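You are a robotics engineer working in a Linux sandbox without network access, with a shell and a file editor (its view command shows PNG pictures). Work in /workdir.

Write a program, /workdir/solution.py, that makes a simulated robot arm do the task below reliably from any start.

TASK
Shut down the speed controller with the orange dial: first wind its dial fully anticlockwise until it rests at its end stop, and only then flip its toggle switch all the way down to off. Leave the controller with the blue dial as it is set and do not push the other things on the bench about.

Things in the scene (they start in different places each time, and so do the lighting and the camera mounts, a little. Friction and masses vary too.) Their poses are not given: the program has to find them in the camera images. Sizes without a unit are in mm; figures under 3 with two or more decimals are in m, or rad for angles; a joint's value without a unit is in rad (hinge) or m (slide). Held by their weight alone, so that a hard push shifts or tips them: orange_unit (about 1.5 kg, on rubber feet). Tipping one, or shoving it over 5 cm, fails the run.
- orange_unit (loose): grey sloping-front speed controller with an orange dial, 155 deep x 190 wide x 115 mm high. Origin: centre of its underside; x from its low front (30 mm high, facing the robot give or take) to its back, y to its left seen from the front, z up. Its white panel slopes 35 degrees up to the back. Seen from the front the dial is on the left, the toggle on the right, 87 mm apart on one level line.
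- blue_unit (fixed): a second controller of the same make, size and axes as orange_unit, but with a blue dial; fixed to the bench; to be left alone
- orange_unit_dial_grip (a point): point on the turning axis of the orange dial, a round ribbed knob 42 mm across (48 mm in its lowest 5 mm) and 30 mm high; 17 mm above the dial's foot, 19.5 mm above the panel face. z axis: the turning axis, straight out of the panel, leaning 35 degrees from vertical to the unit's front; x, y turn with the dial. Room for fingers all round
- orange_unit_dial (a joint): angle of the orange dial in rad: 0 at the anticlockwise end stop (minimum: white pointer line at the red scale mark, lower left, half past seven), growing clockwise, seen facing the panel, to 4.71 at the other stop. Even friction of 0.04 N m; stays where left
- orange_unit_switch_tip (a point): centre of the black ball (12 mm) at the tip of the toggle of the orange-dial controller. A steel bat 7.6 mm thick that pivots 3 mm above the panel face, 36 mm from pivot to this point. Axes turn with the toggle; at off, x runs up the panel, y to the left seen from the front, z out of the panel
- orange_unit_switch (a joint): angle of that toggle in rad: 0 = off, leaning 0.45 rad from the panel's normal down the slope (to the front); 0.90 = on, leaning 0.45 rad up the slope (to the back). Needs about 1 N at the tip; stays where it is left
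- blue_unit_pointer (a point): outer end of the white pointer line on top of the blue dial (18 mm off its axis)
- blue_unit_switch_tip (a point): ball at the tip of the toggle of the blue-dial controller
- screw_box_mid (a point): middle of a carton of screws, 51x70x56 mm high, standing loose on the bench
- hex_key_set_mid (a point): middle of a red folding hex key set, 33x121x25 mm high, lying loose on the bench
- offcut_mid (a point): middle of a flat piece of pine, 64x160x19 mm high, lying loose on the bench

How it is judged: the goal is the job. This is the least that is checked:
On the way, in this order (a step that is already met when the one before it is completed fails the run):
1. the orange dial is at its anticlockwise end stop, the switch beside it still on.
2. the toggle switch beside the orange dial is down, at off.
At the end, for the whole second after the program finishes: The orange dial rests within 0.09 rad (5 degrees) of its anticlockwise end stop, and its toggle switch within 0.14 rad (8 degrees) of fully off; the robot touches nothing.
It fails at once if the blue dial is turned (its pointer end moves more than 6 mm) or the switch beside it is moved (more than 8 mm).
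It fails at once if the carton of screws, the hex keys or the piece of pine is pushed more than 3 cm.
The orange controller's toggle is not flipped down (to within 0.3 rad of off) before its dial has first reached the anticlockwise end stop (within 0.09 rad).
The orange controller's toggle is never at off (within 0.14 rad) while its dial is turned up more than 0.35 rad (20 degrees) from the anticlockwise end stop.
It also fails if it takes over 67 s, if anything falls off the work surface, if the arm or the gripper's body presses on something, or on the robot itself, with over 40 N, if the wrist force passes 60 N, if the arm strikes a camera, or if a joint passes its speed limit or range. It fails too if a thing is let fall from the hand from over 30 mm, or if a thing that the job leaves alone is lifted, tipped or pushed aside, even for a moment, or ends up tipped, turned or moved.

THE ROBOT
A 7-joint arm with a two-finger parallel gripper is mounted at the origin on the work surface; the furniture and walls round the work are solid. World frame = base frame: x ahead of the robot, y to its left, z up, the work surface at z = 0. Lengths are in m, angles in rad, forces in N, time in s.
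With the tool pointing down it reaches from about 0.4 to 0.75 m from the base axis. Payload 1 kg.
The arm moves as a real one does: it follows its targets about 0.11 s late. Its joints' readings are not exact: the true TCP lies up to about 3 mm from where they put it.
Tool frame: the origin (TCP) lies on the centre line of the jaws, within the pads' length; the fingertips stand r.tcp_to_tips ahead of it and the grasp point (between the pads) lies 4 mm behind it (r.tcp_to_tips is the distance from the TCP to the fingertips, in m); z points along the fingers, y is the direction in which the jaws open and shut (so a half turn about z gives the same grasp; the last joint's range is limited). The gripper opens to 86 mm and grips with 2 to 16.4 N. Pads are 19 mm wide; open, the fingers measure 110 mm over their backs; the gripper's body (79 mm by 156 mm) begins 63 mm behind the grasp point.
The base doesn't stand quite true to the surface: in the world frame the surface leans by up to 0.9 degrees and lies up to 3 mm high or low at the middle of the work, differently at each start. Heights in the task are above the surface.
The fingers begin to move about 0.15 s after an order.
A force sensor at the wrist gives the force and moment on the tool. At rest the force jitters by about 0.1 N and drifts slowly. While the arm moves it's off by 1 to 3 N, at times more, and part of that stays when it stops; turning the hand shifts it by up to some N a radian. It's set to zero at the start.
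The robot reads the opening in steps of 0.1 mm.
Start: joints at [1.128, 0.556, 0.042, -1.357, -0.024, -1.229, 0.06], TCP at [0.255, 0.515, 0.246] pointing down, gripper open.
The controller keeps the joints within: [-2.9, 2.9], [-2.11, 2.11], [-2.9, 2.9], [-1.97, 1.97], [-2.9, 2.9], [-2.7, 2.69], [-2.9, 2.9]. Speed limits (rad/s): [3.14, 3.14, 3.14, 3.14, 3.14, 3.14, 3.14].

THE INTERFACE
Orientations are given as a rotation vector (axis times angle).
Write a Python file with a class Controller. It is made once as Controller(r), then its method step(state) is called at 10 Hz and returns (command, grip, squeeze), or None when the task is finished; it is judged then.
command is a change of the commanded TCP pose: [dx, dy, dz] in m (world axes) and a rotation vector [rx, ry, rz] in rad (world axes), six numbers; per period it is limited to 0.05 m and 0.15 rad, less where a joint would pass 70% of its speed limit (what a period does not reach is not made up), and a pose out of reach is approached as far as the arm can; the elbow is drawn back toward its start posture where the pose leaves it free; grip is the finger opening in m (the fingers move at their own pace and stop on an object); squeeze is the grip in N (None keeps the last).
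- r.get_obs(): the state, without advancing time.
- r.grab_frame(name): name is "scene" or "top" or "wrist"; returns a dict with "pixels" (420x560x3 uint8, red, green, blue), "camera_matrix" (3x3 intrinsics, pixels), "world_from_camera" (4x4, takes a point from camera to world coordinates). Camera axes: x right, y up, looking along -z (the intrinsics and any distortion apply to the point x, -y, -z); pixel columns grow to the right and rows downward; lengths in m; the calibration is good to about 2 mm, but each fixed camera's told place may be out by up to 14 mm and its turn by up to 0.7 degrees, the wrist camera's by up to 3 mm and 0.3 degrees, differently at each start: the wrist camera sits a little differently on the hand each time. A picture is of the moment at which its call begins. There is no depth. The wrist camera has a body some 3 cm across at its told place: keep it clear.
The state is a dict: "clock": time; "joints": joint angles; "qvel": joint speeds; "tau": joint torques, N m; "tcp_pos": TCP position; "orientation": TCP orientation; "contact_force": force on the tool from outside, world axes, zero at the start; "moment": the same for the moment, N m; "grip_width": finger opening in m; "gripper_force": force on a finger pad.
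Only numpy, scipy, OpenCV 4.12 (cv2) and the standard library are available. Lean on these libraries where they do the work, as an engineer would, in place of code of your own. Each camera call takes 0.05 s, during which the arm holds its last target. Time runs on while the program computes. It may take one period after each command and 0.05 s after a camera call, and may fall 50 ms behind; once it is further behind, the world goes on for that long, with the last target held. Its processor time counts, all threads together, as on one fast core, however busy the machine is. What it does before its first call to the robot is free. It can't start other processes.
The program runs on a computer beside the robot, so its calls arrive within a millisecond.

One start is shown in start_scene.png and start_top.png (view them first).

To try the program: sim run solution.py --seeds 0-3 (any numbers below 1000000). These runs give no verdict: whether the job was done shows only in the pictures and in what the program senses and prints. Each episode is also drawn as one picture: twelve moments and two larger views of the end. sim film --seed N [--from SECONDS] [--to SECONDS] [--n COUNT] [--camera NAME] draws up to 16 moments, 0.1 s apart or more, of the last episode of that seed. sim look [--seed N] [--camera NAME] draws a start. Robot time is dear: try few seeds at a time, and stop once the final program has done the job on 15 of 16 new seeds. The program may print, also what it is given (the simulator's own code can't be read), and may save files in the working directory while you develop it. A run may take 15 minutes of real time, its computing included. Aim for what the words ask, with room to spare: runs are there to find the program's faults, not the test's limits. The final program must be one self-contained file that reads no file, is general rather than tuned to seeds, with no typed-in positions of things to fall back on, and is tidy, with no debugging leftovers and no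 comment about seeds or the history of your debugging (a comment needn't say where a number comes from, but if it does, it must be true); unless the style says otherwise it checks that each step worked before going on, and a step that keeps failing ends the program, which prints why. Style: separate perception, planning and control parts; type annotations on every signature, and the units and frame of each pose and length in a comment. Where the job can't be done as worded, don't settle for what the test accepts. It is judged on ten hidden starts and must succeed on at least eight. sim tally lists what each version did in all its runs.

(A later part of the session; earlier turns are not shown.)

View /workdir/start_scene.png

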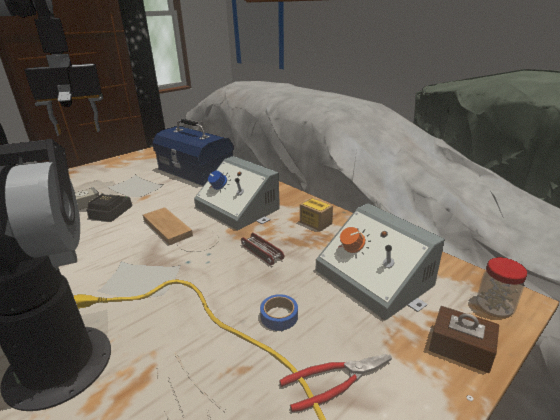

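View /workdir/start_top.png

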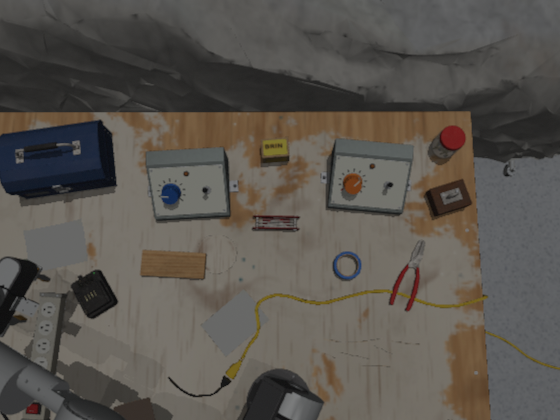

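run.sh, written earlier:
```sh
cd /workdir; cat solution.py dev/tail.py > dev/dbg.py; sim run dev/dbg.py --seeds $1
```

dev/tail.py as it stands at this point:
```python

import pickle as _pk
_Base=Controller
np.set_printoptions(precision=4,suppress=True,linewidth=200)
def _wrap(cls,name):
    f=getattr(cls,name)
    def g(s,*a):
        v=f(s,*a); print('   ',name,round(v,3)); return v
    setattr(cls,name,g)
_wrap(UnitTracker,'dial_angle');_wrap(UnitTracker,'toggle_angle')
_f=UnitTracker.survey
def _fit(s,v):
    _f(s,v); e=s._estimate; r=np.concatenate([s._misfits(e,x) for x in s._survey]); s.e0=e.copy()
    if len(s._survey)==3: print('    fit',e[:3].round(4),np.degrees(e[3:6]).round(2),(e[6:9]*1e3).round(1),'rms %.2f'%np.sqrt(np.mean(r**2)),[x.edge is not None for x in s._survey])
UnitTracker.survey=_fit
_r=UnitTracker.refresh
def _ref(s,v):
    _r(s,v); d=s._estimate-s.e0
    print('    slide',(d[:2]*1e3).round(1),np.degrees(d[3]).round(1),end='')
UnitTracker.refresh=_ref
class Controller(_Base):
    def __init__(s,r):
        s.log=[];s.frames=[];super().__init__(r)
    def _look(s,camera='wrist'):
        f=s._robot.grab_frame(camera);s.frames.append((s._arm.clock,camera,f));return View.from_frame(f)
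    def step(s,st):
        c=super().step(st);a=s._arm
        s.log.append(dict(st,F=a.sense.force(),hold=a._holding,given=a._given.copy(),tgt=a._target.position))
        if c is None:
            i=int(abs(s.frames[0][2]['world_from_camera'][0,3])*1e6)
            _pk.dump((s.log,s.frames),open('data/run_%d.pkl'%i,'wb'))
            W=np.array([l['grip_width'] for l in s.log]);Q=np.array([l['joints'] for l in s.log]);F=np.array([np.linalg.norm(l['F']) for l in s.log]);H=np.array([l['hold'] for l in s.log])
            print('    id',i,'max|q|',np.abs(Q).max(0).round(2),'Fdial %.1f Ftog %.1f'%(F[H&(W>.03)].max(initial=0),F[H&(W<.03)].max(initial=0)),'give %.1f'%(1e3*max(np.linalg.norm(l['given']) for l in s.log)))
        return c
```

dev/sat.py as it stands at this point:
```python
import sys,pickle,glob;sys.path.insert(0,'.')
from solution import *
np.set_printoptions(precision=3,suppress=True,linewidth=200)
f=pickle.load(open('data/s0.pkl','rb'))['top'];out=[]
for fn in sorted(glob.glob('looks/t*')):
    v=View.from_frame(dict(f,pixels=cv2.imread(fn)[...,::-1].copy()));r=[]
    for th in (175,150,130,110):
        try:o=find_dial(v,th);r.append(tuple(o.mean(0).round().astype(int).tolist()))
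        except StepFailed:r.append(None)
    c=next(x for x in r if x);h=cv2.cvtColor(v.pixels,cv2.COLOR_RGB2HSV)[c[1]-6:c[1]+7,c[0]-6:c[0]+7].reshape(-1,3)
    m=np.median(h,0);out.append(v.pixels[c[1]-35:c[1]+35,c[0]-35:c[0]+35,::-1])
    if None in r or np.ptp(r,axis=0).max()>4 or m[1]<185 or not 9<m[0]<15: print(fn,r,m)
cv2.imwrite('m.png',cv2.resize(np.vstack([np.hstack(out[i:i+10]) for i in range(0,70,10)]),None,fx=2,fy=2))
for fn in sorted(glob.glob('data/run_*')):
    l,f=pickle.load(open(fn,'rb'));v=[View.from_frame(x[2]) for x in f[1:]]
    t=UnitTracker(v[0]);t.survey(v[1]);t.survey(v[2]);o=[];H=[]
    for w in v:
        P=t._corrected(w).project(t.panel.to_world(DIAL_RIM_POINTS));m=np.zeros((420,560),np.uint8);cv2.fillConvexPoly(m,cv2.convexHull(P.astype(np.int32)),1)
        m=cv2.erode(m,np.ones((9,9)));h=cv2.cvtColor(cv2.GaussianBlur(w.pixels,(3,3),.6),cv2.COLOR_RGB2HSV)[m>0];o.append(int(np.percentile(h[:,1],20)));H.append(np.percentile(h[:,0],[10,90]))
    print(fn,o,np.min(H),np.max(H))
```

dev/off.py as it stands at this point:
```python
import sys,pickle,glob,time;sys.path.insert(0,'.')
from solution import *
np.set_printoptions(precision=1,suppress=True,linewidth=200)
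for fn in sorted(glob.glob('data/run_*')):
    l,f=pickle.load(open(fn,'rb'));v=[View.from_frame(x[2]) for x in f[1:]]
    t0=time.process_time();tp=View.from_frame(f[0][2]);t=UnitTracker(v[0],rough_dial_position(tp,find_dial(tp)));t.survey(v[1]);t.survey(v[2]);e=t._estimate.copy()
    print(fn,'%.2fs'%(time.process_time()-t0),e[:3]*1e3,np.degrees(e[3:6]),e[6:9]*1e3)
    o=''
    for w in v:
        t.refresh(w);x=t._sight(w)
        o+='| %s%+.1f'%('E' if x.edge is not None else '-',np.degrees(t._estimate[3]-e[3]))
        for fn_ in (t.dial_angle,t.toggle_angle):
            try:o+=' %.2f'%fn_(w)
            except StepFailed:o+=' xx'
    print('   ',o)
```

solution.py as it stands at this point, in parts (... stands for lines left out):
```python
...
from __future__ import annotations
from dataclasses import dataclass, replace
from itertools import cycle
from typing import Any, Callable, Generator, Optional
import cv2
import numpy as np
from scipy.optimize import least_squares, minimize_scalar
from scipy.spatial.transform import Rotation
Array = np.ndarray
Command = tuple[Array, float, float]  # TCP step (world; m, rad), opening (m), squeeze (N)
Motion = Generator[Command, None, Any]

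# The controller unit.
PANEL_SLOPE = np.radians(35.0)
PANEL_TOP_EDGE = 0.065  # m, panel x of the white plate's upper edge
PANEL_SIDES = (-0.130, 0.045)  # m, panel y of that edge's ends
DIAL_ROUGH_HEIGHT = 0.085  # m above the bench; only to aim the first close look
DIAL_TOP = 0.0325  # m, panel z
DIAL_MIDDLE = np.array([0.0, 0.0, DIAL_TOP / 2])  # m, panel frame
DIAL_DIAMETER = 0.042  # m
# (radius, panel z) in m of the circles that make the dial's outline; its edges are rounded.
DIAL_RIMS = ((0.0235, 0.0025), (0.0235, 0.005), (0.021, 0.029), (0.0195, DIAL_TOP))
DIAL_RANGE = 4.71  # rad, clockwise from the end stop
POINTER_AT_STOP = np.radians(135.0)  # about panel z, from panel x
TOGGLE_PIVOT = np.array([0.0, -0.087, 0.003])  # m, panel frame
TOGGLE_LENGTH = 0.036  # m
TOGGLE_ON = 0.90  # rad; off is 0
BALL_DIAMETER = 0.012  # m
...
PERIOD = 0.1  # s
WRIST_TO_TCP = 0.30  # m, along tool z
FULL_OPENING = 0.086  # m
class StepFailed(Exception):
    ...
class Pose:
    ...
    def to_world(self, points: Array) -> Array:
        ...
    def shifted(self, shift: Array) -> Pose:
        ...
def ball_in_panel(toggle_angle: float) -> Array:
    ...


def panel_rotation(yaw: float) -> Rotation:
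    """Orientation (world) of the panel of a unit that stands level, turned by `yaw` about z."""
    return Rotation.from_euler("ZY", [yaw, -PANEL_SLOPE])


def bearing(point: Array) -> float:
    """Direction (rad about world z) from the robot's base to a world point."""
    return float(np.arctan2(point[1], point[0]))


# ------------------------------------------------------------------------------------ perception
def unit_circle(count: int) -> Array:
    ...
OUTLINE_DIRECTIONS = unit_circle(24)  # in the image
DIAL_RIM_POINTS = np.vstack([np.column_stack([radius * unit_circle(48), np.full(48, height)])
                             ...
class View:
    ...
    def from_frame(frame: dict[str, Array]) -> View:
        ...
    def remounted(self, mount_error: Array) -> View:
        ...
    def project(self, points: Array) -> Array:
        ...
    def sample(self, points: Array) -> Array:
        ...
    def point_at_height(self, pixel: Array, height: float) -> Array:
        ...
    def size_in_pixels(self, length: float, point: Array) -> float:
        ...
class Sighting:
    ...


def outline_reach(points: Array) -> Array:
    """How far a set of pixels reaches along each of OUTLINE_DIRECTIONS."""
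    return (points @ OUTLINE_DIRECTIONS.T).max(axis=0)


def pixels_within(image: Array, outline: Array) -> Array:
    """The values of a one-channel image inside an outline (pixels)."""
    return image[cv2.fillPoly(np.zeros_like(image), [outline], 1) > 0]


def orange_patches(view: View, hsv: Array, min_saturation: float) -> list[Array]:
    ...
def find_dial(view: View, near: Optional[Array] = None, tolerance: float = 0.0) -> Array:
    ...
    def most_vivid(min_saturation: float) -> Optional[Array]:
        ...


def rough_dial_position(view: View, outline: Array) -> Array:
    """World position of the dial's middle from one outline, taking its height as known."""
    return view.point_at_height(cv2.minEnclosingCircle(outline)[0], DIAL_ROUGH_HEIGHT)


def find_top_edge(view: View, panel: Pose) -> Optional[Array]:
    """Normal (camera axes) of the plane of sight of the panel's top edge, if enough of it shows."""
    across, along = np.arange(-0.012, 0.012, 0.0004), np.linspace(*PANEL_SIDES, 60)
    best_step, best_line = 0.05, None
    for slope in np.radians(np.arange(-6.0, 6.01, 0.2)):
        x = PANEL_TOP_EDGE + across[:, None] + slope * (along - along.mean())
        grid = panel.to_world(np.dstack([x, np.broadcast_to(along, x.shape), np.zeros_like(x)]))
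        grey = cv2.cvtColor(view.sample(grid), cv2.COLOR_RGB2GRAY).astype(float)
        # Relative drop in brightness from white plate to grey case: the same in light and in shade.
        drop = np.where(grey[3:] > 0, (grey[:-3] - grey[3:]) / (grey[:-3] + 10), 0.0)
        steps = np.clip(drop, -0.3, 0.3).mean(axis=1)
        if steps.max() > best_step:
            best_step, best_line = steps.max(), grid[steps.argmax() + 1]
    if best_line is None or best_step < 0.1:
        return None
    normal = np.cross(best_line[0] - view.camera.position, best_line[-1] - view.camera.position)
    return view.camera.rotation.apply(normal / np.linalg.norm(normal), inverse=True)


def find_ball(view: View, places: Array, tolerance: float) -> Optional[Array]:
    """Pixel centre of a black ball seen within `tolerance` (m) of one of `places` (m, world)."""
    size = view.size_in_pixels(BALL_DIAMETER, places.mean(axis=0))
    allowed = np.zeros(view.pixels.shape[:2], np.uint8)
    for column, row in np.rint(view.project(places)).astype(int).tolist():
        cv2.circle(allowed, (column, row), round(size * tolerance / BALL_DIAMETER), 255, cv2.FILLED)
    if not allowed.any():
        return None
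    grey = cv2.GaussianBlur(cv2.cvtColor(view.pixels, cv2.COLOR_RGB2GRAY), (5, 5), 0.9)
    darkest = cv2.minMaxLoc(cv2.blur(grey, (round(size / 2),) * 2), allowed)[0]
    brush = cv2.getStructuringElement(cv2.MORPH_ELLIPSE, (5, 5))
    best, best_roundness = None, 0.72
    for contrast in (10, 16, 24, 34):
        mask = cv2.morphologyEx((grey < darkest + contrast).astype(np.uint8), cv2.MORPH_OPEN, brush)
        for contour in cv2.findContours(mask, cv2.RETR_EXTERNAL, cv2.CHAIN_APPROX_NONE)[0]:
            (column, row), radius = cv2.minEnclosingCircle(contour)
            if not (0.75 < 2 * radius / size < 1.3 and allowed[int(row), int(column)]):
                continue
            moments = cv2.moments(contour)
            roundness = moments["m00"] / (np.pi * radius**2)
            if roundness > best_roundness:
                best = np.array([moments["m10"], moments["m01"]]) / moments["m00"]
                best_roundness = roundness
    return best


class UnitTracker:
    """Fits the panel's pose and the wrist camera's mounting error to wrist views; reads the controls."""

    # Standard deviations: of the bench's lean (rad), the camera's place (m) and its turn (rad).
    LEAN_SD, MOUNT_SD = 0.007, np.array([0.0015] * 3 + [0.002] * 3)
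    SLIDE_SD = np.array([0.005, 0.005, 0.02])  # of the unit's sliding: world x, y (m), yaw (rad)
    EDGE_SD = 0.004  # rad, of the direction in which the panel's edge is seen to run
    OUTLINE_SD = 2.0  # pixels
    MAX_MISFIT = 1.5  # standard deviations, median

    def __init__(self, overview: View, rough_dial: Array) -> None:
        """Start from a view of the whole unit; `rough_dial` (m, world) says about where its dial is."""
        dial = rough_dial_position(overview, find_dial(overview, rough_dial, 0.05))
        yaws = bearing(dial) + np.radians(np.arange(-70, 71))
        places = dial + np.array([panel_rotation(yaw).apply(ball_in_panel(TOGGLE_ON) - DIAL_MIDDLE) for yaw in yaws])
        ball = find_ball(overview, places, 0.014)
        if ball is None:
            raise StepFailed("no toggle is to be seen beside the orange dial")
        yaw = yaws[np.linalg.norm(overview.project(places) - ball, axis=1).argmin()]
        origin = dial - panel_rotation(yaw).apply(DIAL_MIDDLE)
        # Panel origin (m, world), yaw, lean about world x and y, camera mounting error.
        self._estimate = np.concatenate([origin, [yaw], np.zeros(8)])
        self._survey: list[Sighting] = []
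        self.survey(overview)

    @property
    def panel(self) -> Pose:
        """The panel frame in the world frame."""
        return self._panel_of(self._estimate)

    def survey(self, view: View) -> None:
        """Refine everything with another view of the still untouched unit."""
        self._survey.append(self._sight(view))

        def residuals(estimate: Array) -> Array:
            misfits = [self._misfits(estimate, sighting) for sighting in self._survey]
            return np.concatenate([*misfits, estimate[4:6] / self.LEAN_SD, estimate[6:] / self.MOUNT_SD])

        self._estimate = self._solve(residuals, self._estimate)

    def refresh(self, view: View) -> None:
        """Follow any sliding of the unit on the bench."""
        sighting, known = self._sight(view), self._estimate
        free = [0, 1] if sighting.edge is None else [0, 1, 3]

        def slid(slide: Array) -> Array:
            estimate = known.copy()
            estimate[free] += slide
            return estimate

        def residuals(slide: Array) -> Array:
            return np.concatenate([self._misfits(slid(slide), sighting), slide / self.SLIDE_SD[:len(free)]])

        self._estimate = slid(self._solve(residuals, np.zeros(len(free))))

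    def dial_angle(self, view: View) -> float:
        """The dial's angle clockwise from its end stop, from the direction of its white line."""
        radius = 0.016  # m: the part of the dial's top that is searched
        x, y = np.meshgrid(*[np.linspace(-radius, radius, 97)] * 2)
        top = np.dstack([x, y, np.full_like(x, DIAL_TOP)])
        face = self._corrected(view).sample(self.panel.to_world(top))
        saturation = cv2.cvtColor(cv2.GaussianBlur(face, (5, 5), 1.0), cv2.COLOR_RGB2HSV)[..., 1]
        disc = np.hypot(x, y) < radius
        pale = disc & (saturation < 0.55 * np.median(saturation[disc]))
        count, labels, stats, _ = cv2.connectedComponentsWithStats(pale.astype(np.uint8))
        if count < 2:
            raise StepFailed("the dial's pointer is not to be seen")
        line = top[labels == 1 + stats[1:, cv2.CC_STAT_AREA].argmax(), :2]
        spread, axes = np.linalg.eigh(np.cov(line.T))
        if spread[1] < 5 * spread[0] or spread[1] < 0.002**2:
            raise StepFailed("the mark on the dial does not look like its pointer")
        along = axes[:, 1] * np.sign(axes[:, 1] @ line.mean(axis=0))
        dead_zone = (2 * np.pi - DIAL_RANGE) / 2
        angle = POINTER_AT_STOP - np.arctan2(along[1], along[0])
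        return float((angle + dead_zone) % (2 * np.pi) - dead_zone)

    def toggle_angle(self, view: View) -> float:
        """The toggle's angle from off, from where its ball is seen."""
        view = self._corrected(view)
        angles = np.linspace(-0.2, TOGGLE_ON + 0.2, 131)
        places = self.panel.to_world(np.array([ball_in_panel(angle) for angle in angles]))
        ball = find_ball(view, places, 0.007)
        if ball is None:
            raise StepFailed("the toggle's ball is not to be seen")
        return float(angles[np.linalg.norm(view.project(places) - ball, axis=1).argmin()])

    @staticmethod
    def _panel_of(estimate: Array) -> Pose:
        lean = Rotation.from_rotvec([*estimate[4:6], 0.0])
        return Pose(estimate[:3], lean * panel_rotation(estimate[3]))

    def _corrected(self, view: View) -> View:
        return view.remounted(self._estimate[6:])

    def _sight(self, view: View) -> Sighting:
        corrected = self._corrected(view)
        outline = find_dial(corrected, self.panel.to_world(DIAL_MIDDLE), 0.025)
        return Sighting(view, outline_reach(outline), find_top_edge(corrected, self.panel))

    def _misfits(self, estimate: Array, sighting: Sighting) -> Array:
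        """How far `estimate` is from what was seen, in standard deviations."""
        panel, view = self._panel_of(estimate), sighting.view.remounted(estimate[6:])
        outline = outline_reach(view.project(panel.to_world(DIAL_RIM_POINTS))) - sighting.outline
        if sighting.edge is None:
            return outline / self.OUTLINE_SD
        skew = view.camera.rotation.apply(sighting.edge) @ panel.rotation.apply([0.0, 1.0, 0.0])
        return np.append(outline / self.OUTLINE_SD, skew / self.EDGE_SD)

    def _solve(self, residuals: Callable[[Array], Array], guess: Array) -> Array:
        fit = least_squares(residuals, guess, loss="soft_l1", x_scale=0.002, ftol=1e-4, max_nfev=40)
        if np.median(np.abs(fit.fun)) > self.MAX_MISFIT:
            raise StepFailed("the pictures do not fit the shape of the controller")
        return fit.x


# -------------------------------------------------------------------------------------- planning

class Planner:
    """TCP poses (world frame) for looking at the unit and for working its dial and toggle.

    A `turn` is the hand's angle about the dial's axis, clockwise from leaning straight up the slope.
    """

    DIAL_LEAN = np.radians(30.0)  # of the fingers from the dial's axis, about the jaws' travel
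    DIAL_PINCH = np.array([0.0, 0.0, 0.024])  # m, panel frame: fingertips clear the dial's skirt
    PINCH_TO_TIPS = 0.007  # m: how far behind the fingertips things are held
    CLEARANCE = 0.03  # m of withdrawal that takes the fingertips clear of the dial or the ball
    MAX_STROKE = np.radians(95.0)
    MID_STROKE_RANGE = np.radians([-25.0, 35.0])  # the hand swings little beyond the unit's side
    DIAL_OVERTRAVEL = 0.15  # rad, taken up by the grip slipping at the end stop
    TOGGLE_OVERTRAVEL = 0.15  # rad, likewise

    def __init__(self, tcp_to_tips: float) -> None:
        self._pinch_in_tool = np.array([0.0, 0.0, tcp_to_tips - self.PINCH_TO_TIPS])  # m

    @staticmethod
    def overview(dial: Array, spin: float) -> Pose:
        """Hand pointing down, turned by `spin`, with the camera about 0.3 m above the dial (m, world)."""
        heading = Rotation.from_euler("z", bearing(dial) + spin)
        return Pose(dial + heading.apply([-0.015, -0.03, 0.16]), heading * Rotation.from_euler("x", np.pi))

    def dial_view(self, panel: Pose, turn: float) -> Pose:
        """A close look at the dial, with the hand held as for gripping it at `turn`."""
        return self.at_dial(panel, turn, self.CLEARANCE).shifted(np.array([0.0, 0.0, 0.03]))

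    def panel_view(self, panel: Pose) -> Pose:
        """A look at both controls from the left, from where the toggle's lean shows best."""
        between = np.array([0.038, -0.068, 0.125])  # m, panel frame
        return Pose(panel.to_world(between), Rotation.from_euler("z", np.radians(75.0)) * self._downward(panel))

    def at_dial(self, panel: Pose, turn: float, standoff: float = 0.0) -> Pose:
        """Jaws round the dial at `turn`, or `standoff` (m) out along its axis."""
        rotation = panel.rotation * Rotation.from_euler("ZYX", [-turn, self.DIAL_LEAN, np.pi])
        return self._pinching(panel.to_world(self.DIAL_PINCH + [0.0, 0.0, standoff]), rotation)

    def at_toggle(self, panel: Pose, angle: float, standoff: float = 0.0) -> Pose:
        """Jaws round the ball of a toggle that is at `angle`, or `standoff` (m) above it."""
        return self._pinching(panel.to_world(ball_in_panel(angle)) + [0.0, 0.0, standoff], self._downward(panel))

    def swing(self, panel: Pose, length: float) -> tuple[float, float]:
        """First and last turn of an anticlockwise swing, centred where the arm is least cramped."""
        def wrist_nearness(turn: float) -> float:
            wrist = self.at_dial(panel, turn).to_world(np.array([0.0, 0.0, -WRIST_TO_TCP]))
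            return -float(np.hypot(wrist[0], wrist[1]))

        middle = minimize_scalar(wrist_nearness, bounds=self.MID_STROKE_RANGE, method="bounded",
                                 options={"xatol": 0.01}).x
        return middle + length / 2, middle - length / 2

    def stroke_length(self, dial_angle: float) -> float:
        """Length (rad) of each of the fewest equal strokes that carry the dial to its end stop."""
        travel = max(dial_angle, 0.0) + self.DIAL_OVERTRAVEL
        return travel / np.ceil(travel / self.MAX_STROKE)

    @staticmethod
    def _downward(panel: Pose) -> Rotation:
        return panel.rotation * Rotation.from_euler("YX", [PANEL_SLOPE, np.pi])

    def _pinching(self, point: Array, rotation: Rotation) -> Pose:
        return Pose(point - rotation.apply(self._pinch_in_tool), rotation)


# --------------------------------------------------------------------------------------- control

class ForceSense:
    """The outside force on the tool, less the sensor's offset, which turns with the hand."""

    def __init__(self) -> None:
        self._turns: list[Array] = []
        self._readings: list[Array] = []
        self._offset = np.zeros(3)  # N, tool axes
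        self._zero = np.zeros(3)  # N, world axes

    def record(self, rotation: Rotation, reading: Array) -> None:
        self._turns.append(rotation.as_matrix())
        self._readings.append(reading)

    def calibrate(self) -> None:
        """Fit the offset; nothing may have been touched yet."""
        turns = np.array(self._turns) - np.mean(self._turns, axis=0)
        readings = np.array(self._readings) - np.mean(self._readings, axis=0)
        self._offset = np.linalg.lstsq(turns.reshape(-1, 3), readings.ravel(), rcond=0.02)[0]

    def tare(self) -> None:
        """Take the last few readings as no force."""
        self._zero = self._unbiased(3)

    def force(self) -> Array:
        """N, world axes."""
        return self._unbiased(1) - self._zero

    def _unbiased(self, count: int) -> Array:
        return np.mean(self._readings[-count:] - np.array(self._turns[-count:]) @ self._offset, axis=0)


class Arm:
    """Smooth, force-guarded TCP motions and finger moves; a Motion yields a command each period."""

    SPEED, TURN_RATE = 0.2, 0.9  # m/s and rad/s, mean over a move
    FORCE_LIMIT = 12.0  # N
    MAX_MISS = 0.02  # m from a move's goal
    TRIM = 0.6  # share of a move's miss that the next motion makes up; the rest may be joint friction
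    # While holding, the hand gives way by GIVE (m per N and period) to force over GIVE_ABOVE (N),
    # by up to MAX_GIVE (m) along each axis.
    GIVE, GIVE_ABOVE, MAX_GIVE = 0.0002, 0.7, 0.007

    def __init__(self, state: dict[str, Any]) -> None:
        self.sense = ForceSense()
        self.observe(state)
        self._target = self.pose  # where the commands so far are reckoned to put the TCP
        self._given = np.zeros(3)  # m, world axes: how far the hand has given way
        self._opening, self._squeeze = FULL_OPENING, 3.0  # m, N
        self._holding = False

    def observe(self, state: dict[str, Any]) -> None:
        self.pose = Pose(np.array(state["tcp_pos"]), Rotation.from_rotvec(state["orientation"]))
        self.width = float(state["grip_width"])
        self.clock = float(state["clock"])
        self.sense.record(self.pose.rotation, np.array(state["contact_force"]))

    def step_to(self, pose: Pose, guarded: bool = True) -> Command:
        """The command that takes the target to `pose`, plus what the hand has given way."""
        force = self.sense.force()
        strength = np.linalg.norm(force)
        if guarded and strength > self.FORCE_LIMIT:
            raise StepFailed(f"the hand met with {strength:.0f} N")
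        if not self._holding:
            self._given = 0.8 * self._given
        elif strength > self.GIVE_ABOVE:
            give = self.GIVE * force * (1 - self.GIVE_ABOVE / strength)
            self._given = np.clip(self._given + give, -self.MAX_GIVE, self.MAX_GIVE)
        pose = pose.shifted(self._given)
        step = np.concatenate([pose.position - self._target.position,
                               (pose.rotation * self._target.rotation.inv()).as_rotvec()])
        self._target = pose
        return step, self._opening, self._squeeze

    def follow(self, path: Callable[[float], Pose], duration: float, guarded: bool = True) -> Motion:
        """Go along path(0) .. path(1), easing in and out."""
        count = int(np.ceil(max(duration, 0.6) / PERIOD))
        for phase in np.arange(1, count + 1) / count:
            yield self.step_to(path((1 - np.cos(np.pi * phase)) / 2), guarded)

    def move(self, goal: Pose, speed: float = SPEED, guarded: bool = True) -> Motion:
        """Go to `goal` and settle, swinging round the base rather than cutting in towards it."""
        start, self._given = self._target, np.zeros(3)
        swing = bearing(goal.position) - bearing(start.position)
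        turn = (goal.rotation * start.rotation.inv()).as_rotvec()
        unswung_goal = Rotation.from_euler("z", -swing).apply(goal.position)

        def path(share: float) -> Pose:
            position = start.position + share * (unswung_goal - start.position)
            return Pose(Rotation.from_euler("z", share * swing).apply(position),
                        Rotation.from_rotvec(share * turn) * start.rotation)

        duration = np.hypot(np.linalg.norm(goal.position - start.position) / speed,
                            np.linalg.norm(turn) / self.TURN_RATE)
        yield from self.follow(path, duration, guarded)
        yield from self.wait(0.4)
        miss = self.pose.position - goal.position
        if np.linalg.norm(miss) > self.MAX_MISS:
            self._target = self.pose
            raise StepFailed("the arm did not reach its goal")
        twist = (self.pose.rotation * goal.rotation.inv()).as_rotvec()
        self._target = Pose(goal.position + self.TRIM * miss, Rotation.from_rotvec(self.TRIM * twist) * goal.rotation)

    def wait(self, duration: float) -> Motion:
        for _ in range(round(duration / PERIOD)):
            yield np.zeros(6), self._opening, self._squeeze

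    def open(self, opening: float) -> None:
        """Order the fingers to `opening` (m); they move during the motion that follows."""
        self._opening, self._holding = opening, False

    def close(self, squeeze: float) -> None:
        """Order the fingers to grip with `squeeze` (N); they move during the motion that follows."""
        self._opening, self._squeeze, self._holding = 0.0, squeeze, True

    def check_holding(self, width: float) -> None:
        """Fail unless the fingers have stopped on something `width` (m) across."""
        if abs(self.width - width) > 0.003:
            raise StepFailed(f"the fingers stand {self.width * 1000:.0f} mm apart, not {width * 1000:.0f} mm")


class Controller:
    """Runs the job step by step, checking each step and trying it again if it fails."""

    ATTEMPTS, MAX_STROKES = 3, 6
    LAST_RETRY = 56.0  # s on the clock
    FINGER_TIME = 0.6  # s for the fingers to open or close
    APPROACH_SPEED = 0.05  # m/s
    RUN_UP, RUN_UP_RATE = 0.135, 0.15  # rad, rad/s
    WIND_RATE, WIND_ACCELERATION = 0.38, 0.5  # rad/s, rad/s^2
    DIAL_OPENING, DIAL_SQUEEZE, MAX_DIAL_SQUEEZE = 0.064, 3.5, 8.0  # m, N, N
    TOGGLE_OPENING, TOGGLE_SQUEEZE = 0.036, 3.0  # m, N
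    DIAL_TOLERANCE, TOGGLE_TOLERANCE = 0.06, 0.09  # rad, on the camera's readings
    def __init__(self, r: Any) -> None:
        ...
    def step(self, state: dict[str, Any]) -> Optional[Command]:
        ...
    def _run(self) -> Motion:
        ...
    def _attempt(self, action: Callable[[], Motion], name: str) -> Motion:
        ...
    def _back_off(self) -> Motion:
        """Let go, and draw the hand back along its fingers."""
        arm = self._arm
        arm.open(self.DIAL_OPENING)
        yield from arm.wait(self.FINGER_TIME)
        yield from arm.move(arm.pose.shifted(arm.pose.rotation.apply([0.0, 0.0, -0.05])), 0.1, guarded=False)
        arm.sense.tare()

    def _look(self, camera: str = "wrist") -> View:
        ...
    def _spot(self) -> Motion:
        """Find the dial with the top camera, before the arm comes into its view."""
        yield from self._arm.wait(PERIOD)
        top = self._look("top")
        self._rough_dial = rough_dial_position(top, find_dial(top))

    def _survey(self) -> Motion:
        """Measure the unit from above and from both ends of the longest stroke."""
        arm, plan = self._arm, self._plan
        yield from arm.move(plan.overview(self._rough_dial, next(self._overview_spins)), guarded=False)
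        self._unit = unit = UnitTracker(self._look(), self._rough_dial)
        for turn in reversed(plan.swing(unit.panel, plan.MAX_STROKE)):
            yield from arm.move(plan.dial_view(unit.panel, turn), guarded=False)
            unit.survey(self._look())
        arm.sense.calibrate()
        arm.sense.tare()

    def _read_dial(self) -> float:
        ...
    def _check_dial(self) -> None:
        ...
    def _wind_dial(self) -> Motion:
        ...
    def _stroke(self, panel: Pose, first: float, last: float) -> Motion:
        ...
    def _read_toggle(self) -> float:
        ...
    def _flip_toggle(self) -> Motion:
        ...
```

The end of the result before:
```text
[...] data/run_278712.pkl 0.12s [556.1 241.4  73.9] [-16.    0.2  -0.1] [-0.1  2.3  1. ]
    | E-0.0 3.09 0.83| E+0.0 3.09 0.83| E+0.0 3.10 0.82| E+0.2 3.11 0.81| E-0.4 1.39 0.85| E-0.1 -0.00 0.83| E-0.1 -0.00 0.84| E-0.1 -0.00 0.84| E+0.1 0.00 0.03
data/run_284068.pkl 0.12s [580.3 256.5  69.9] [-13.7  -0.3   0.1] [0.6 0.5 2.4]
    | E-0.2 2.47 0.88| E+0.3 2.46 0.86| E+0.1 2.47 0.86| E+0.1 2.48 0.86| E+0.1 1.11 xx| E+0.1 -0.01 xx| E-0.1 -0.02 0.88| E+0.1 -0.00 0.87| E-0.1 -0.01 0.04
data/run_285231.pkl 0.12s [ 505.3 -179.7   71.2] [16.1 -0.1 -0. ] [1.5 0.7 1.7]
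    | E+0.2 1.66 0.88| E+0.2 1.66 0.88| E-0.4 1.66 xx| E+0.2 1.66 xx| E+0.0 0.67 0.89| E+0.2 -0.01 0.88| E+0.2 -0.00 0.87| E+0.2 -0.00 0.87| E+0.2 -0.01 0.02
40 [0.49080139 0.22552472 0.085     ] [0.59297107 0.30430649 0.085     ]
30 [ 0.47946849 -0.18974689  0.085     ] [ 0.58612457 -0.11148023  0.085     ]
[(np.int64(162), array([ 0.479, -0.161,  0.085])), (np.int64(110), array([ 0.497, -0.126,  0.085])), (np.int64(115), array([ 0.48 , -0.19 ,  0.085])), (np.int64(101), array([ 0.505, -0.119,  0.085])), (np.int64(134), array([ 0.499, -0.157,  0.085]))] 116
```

```bash
cd /workdir; rm data/run_*; sed -i 's/def _fit(s,v):/def _fit(s,v):/' dev/tail.py; for s in 138 151 154 162 110 101 116; do sh dev/run.sh $s-$s | grep -v '^1 run'; done
```

```text
seed 138: ran (36.75 s)
  peaks (forces smoothed over 0.04 s; joint_speed as a share of its limit): {'wrist_N': 6.29, 'joint_speed': 0.57}
  printed:
        fit [0.5282 0.2635 0.0638] [15.48 -0.31 -0.08] [ 4.1 -0.  -0.3] rms 0.32 [True, True, True]
        slide [0.  0.1] 0.0    dial_angle 2.655
        slide [-0.2 -0.9] 0.2    dial_angle 1.195
        slide [-0.1 -0.8] 0.2    dial_angle 0.006
        slide [-1.1  1. ] 0.2    dial_angle -0.001
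        slide [-1.   0.8] 0.0    toggle_angle 0.85
        slide [-1.   1.1] -0.2    toggle_angle 0.05
        slide [-1.   1.1] 0.0    dial_angle 0.003
    Done: the dial is at its end stop and the switch is off.
        id 269101 max|q| [1.13 0.87 0.38 1.77 0.66 1.23 1.13] Fdial 5.3 Ftog 7.1 give 3.2
seed 138 drawn, picture: /workdir/pics/film_32_138.png
seed 151: stopped at 6.07 s: the force at the wrist passed 60 N (6.07 s)
  peaks (forces smoothed over 0.04 s; joint_speed as a share of its limit): {'wrist_N': 61.83, 'joint_speed': 0.29}
seed 151 drawn, picture: /workdir/pics/film_33_151.png
seed 154: ran (34.35 s)
  peaks (forces smoothed over 0.04 s; joint_speed as a share of its limit): {'wrist_N': 5.28, 'joint_speed': 0.47}
  printed:
        fit [0.5477 0.2643 0.0682] [-9.72  0.05  0.  ] [1.6 1.2 0.3] rms 0.33 [True, True, True]
        slide [-0.   0.1] -0.2    dial_angle 1.958
        slide [-1.  -0.7] 0.2    dial_angle 0.928
        slide [-0.9 -1. ] 0.0    dial_angle -0.004
        slide [-0.4  1.3] -0.2    dial_angle -0.001
        slide [-0.5  1.3] 0.0    toggle_angle 0.91
        slide [-0.3  1.5] -0.1    toggle_angle 0.03
        slide [-0.3  1.5] -0.1    dial_angle -0.003
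    Done: the dial is at its end stop and the switch is off.
        id 257903 max|q| [1.13 0.91 0.23 1.67 0.51 1.23 0.79] Fdial 4.2 Ftog 5.9 give 3.2
seed 154 drawn, picture: /workdir/pics/film_34_154.png
seed 162: ran (38.55 s)
  peaks (forces smoothed over 0.04 s; joint_speed as a share of its limit): {'wrist_N': 6.18, 'joint_speed': 0.39}
  printed:
        fit [ 0.4837 -0.1668  0.0687] [11.49 -0.23 -0.01] [ 0.7 -2.5  1.9] rms 0.34 [True, True, True]
        slide [-0.1  0.2] 0.3    dial_angle 2.568
        slide [-0.3  0.4] 0.1    dial_angle 1.152
        slide [-0.3  0.5] 0.1    dial_angle -0.017
        slide [-0.5 -1.8] 0.3    dial_angle -0.001
        slide [-0.7 -1.8] 0.3    toggle_angle 0.87
        slide [-0.5 -1.8] 0.1    toggle_angle -0.01
        slide [-0.6 -1.8] 0.1    dial_angle -0.0
    Done: the dial is at its end stop and the switch is off.
        id 265471 max|q| [1.13 0.73 0.3  1.9  0.79 1.23 1.9 ] Fdial 5.6 Ftog 6.4 give 4.8
seed 162 drawn, picture: /workdir/pics/film_35_162.png
seed 110: ran (37.65 s)
  peaks (forces smoothed over 0.04 s; joint_speed as a share of its limit): {'wrist_N': 6.42, 'joint_speed': 0.41}
  printed:
        fit [ 0.5079 -0.1453  0.071 ] [ 0.88 -0.23 -0.04] [-0.8  0.8  0.6] rms 0.40 [True, True, True]
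        slide [-0.1  0.2] -0.0    dial_angle 2.299
        slide [-0.8  0.1] -0.2    dial_angle 1.071
        slide [-0.7  0.3] 0.2    dial_angle 0.008
        slide [-0.8 -2. ] -0.0    dial_angle 0.011
        slide [-0.9 -2.1] -0.0    toggle_angle 0.83
        slide [-0.8 -2. ] -0.0    toggle_angle 0.01
        slide [-0.9 -2.1] -0.0    dial_angle 0.003
    Done: the dial is at its end stop and the switch is off.
        id 223121 max|q| [1.13 0.7  0.28 1.85 0.91 1.23 1.66] Fdial 5.5 Ftog 6.5 give 5.7
seed 110 drawn, picture: /workdir/pics/film_36_110.png
seed 101: ran (36.55 s)
  peaks (forces smoothed over 0.04 s; joint_speed as a share of its limit): {'wrist_N': 6.57, 'joint_speed': 0.39}
  printed:
        fit [ 0.5099 -0.1432  0.0698] [ 3.91 -0.51 -0.08] [-0.6  0.4  2.2] rms 0.32 [True, True, True]
        slide [0.  0.2] 0.3    dial_angle 1.954
        slide [-0.6  0.3] 0.3    dial_angle 0.872
        slide [-0.7  0.3] 0.1    dial_angle 0.004
        slide [-0.5 -1.8] 0.1    dial_angle 0.006
        slide [-0.7 -1.8] 0.1    toggle_angle 0.87
        slide [-0.6 -1.7] 0.1    toggle_angle 0.02
        slide [-0.6 -1.7] 0.1    dial_angle 0.013
    Done: the dial is at its end stop and the switch is off.
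        id 228607 max|q| [1.13 0.7  0.25 1.85 0.9  1.23 1.7 ] Fdial 5.4 Ftog 6.7 give 4.4
seed 101 drawn, picture: /workdir/pics/film_37_101.png
seed 116: ran (35.65 s)
  peaks (forces smoothed over 0.04 s; joint_speed as a share of its limit): {'wrist_N': 6.95, 'joint_speed': 0.59}
  printed:
        fit [0.4962 0.2686 0.069 ] [15.85 -0.08 -0.03] [ 1.8  0.1 -1.6] rms 0.33 [True, True, True]
        slide [-0.1  0.2] 0.4    dial_angle 2.412
        slide [-0.5 -0.7] 0.4    dial_angle 1.07
        slide [-0.4 -0.1] 0.1    dial_angle 0.014
        slide [-2.1  2.7] -0.1    dial_angle 0.01
        slide [-2.1  2.2] -0.1    toggle_angle 0.84
        slide [-2.4  3.7] -0.5    toggle_angle 0.07
        slide [-2.4  3.6] -0.5    dial_angle -0.002
    Done: the dial is at its end stop and the switch is off.
        id 268706 max|q| [1.13 0.84 0.39 1.84 0.69 1.23 1.12] Fdial 7.1 Ftog 6.8 give 2.9
seed 116 drawn, picture: /workdir/pics/film_38_116.png
```

```bash
cd /workdir; sim film --seed 151 --from 2.5 --to 6.1 --n 12 --camera wrist; sim film --seed 151 --from 2.5 --to 6.1 --n 12 --camera scene; ls -t pics | head -3
```

View /workdir/pics/film_33_151.png

```text
picture: /workdir/pics/part_0_151.png
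picture: /workdir/pics/part_1_151.png
part_1_151.png
part_0_151.png
film_38_116.png
```

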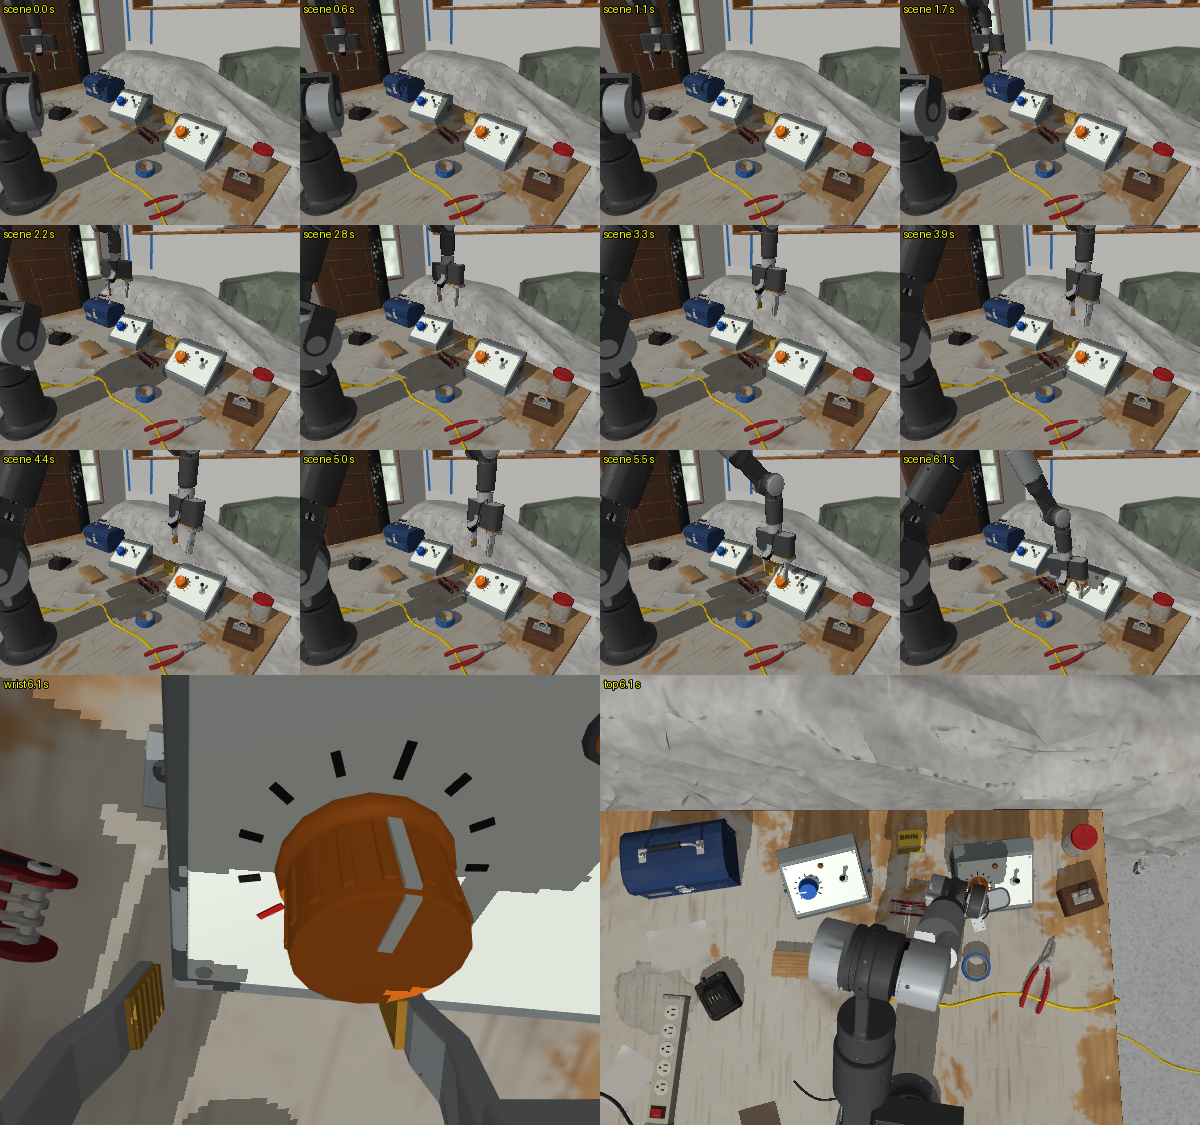

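```bash
cd /workdir; cat solution.py > dev/ov.py; cat >> dev/ov.py <<'E'

import pickle
class Controller(Controller):
    def _run(s):
        yield from s._spot()
        fr=[s._robot.grab_frame('top')]
        yield from s._arm.move(s._plan.overview(s._rough_dial,0),guarded=False)
        fr.append(s._robot.grab_frame('wrist'))
        pickle.dump(fr,open('data/ov.pkl','wb'))
E
sim run dev/ov.py --seeds 151-151; python3 - <<'E'
import sys,pickle;sys.path.insert(0,'.')
from solution import *
a,b=[View.from_frame(x) for x in pickle.load(open('data/ov.pkl','rb'))]
d=rough_dial_position(a,find_dial(a));o=find_dial(b,d,.05);t=UnitTracker(b,d);print(d,t._estimate.round(3))
im=b.pixels[...,::-1].copy();cv2.polylines(im,[o],True,(0,255,0),1)
h=cv2.cvtColor(cv2.GaussianBlur(b.pixels,(3,3),.6),cv2.COLOR_RGB2HSV)
c=o.mean(0).astype(int);print(h[c[1]-30:c[1]+70:5,c[0]].T)
cv2.imwrite('m.png',cv2.resize(np.hstack([im,cv2.cvtColor(h[...,1],cv2.COLOR_GRAY2BGR)]),None,fx=1.5,fy=1.5))
E
```

View /workdir/m.png

```text
seed 151: ran (6.05 s)
  peaks (forces smoothed over 0.04 s; joint_speed as a share of its limit): {'wrist_N': 0.65, 'joint_speed': 0.16}
seed 151 drawn, picture: /workdir/pics/film_39_151.png
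1 run
[ 0.50308737 -0.16750185  0.085     ] [ 0.496 -0.15  -0.053  0.127 -0.    -0.001 -0.    -0.    -0.    -0.
 -0.    -0.   ]
[[ 10  11  11  12  12  11  10  11  12  11  11  25  24  15  10  15  16  11
   15  14]
 [163 161 192 197 197  35  81 197 199 199 192   7   8  11  12  43  40  37
   32  35]
 [108 111 195 210 211 210 211 208 205 205 205 212 161  97  65  96  96  97
   96  95]]
```

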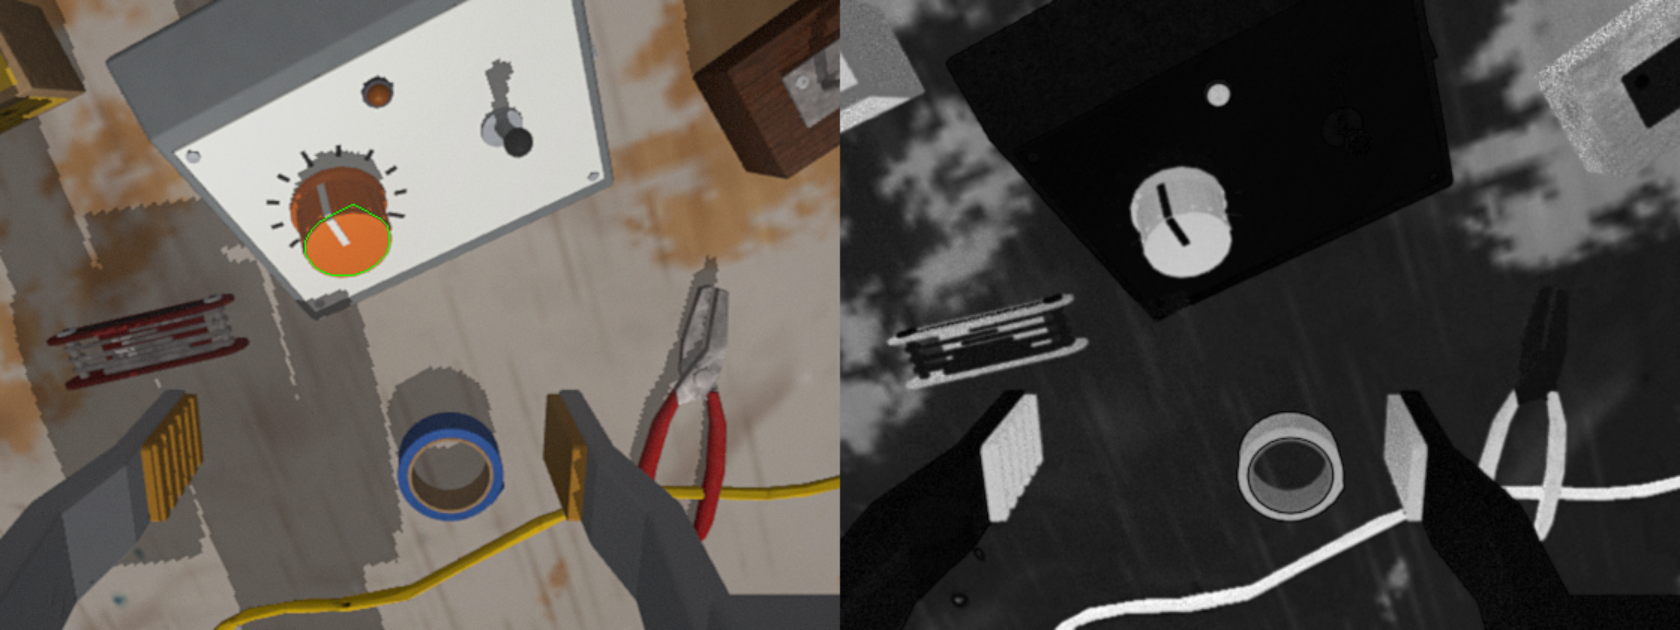

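```bash
cd /workdir; python3 - <<'E'
s=open('solution.py').read()
def rep(a,b):
    global s
    assert s.count(a)==1,a
    s=s.replace(a,b)
def between(a,b,new):
    global s
    i=s.index(a);j=s.index(b,i) if b else len(s)
    s=s[:i]+new+s[j:]
between("def pixels_within(","def find_top_edge",'''def orange_patches(view: View, min_saturation: int) -> list[tuple[Array, float]]:
    """Convex outline (pixels) and mean saturation of each orange patch of about the dial's size and shape."""
    hsv = cv2.cvtColor(cv2.GaussianBlur(view.pixels, (3, 3), 0.6), cv2.COLOR_RGB2HSV)
    mask = cv2.inRange(hsv, (5, min_saturation, 35), (17, 255, 255))
    mask = cv2.morphologyEx(mask, cv2.MORPH_OPEN, np.ones((3, 3), np.uint8))
    mask = cv2.morphologyEx(mask, cv2.MORPH_CLOSE, np.ones((3, 3), np.uint8))
    patches = []
    for contour in cv2.findContours(mask, cv2.RETR_EXTERNAL, cv2.CHAIN_APPROX_SIMPLE)[0]:
        centre, radius = cv2.minEnclosingCircle(contour)
        expected = view.size_in_pixels(DIAL_DIAMETER, view.point_at_height(centre, DIAL_HEIGHT))
        if 0.7 < 2 * radius / expected < 1.7 and cv2.contourArea(contour) > 0.45 * np.pi * radius**2:
            inside = cv2.fillPoly(np.zeros_like(mask), [contour], 255)
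            patches.append((cv2.convexHull(contour)[:, 0], cv2.mean(hsv, inside)[1]))
    return patches


def rough_dial_position(view: View, outline: Array) -> Array:
    """World position (m) of the dial's middle from one outline, taking its height as known."""
    return view.point_at_height(cv2.minEnclosingCircle(outline)[0], DIAL_HEIGHT)


def spot_dial(top_view: View) -> Array:
    """Rough world position (m) of the orange dial, which is more vivid than the bench's stains."""
    patches = orange_patches(top_view, 130)
    if not patches:
        raise StepFailed("the orange dial is not to be seen from above")
    return rough_dial_position(top_view, max(patches, key=lambda patch: patch[1])[0])


def find_dial(view: View, panel: Pose, tolerance: float) -> Array:
    """Outline (pixels) of the dial, looked for within `tolerance` (m) of where `panel` puts it.

    Glare pales parts of the dial and stains behind it can join on to it, so several saturation
    levels are tried and the outline nearest to the expected shape is taken.
    """
    middle = panel.to_world(DIAL_MIDDLE)
    expected = outline_reach(view.project(panel.to_world(DIAL_RIM_POINTS)))
    best, best_misfit = None, view.size_in_pixels(0.004, middle)
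    for level in (195, 175, 150, 125, 100):
        for outline, _ in orange_patches(view, level):
            difference = outline_reach(outline) - expected
            shift = np.linalg.lstsq(OUTLINE_DIRECTIONS, difference, rcond=None)[0]
            misfit = np.abs(difference - OUTLINE_DIRECTIONS @ shift).mean()
            if misfit < best_misfit and np.linalg.norm(shift) < view.size_in_pixels(tolerance, middle):
                best, best_misfit = outline, misfit
    if best is None:
        raise StepFailed("the orange dial is not to be seen")
    return best


''')
rep("DIAL_ROUGH_HEIGHT = 0.085  # m above the bench; only to aim the first close look\n","DIAL_HEIGHT = 0.082  # m, of the dial's middle above the unit's feet\n")
rep('''def bearing(''','''def panel_from_dial(dial: Array, yaw: float) -> Pose:
    """Panel frame (world) of a level unit that has its dial's middle at `dial` (m, world)."""
    rotation = panel_rotation(yaw)
    return Pose(dial - rotation.apply(DIAL_MIDDLE), rotation)


def bearing(''')
between("        dial = rough_dial_position(overview, find_dial","        ball = find_ball(overview",'''        outline = find_dial(overview, panel_from_dial(rough_dial, bearing(rough_dial)), 0.05)
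        dial = rough_dial_position(overview, outline)
        yaws = bearing(dial) + np.radians(np.arange(-70, 71))
        places = np.array([panel_from_dial(dial, yaw).to_world(ball_in_panel(TOGGLE_ON)) for yaw in yaws])
''')
rep("        origin = dial - panel_rotation(yaw).apply(DIAL_MIDDLE)\n","")
rep("np.concatenate([origin, [yaw], np.zeros(8)])","np.concatenate([panel_from_dial(dial, yaw).position, [yaw], np.zeros(8)])")
rep("find_dial(corrected, self.panel.to_world(DIAL_MIDDLE), 0.025)","find_dial(corrected, self.panel, 0.025)")
rep('''        def residuals(estimate: Array) -> Array:
            misfits = [self._misfits(estimate, sighting) for sighting in self._survey]
            return np.concatenate([*misfits, estimate[4:6] / self.LEAN_SD, estimate[6:] / self.MOUNT_SD])

        self._estimate = self._solve(residuals, self._estimate)
''','''        def height_error(estimate: Array) -> float:
            return (self._panel_of(estimate).to_world(DIAL_MIDDLE)[2] - DIAL_HEIGHT) / self.HEIGHT_SD

        def residuals(estimate: Array) -> Array:
            misfits = [self._misfits(estimate, sighting) for sighting in self._survey]
            priors = [[height_error(estimate)], estimate[4:6] / self.LEAN_SD, estimate[6:] / self.MOUNT_SD]
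            return np.concatenate(misfits + priors)

        self._estimate = self._solve(residuals, self._estimate)
        if abs(height_error(self._estimate)) > 3.5:
            raise StepFailed("the pictures put the dial at the wrong height above the bench")
''')
rep('''    SLIDE_SD =''','''    HEIGHT_SD = 0.004  # m, of the bench's height under the unit
    SLIDE_SD =''')
rep("    FORCE_LIMIT = 12.0  # N\n","    FORCE_LIMIT = 12.0  # N\n    RAW_FORCE_LIMIT = 25.0  # N, while the sensor's offset is not yet known\n")
s=s.replace("guarded: bool = True","force_limit: float = FORCE_LIMIT")
rep("if guarded and strength > self.FORCE_LIMIT:","if strength > force_limit:")
rep("/ 2), guarded)","/ 2), force_limit)")
rep("duration, guarded)","duration, force_limit)")
rep('''        yield from arm.move(arm.pose.shifted(arm.pose.rotation.apply([0.0, 0.0, -0.05])), 0.1, guarded=False)
''','''        withdrawn = arm.pose.shifted(arm.pose.rotation.apply([0.0, 0.0, -0.05]))
        yield from arm.move(withdrawn, 0.1, force_limit=np.inf)
''')
rep('''        yield from arm.move(plan.overview(self._rough_dial, next(self._overview_spins)), guarded=False)
''','''        overview = plan.overview(self._rough_dial, next(self._overview_spins))
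        yield from arm.move(overview, force_limit=arm.RAW_FORCE_LIMIT)
''')
rep("turn), guarded=False)","turn), force_limit=arm.RAW_FORCE_LIMIT)")
rep('''        top = self._look("top")
        self._rough_dial = rough_dial_position(top, find_dial(top))
''','''        self._rough_dial = spot_dial(self._look("top"))
''')
rep("LAST_RETRY = 56.0","LAST_RETRY = 52.0")
open('solution.py','w').write(s)
E
awk 'length>120{print FILENAME": "FNR}' solution.py; grep -n guarded solution.py
sed -i 's/rough_dial_position(tp,find_dial(tp))/spot_dial(tp)/; s/t.survey(v\[1\])/z0=t._estimate[2];t.survey(v[1])/; s/e\[6:9\]\*1e3)/e[6:9]*1e3,"z0 %.1f"%(z0*1e3))/' dev/off.py; python3 dev/off.py
python3 - <<'E'
import sys,pickle,glob,time;sys.path.insert(0,'.')
from solution import *
a,b=[View.from_frame(x) for x in pickle.load(open('data/ov.pkl','rb'))]
t=UnitTracker(b,spot_dial(a));print(t._estimate.round(3))
t0=time.process_time();t.refresh(b);print(time.process_time()-t0)
f=pickle.load(open('data/s0.pkl','rb'))['top'];m=[]
for fn in sorted(glob.glob('looks/t*')):
    v=View.from_frame(dict(f,pixels=cv2.imread(fn)[...,::-1].copy()));p=sorted([x[1] for x in orange_patches(v,130)])[::-1]+[0];m.append((round(p[0]-p[1]),round(p[0]),round(p[1]),fn))
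print(sorted(m)[:6])
E
```

```text
480:    """Smooth, force-guarded TCP motions and finger moves; a Motion yields a command each period."""
data/run_223121.pkl 0.17s [ 507.9 -145.4   70.8] [ 0.8 -0.2 -0. ] [-0.8  0.9  0.4] z0 68.1
    | E+0.0 2.31 0.84| E+0.0 2.32 0.84| E+0.3 2.30 xx| E+0.0 2.30 xx| E+0.3 1.08 0.83| E+0.3 0.00 0.83| E+0.2 0.01 0.83| E+0.2 0.01 0.83| E+0.2 0.01 0.00| E+0.2 0.01 0.00
data/run_228607.pkl 0.17s [ 509.7 -143.2   70.3] [ 3.9 -0.5 -0.1] [-0.6  0.2  1.3] z0 68.5
    | E-0.0 1.96 0.87| E-0.0 1.96 0.88| E+0.3 1.95 xx| E-0.0 1.95 xx| E+0.2 0.87 0.87| E-0.3 -0.01 0.89| E+0.0 0.00 0.87| E+0.2 0.00 0.86| E+0.0 0.00 0.01| E+0.0 0.00 0.01
data/run_257903.pkl 0.15s [547.6 264.2  68.7] [-9.8  0.   0. ] [ 1.6  0.9 -0.8] z0 68.6
    | E-0.0 1.96 0.91| E+0.0 1.93 0.91| E-0.2 1.96 0.91| E-0.2 1.96 0.91| E+0.0 0.93 xx| E-0.2 -0.01 xx| E-0.2 -0.00 0.92| E+0.0 -0.00 0.91| E+0.0 0.00 0.02| E-0.2 -0.01 0.03
data/run_265471.pkl 0.16s [ 483.3 -166.8   69.8] [11.2 -0.3 -0. ] [ 0.4 -3.3  0.3] z0 68.3
    | E+0.3 2.55 0.88| E+0.2 2.54 0.89| E+0.4 2.57 xx| E+0.4 2.57 xx| E+0.4 1.15 0.88| E+0.4 -0.02 0.88| E+0.6 0.00 0.87| E+0.4 -0.00 0.87| E+0.4 -0.01 -0.03| E+0.4 -0.00 -0.03
data/run_268706.pkl 0.15s [496.4 268.7  68.8] [15.9 -0.1 -0. ] [ 1.9  0.2 -1.4] z0 69.0
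    | E-0.0 2.40 0.83| E+0.5 2.41 0.82| E-0.1 2.40 0.83| E-0.6 2.39 0.86| E+0.1 1.07 0.85| E+0.1 0.01 0.84| E-0.1 0.01 0.84| E-0.1 0.00 0.84| E-0.5 -0.00 0.07| E-0.3 0.00 0.06
data/run_269101.pkl 0.15s [527.5 263.4  65.1] [15.6 -0.2 -0.1] [ 4.  -0.9 -1.2] z0 67.4
    | E-0.2 2.66 0.86| E+0.3 2.64 0.84| E-0.3 2.65 0.85| E-0.3 2.65 0.85| E+0.2 1.20 0.84| E+0.2 0.01 0.84| E-0.2 -0.01 0.85| E-0.2 -0.00 0.85| E+0.0 -0.00 0.02| E+0.0 -0.00 0.02
[ 0.523 -0.17   0.068  0.124 -0.     0.     0.    -0.     0.    -0.
  0.     0.   ]
0.032259529999999925
[(53, 184, 131, 'looks/t141.png'), (150, 150, 0, 'looks/t138.png'), (151, 151, 0, 'looks/t169.png'), (155, 155, 0, 'looks/t119.png'), (155, 155, 0, 'looks/t122.png'), (156, 156, 0, 'looks/t121.png')]
```

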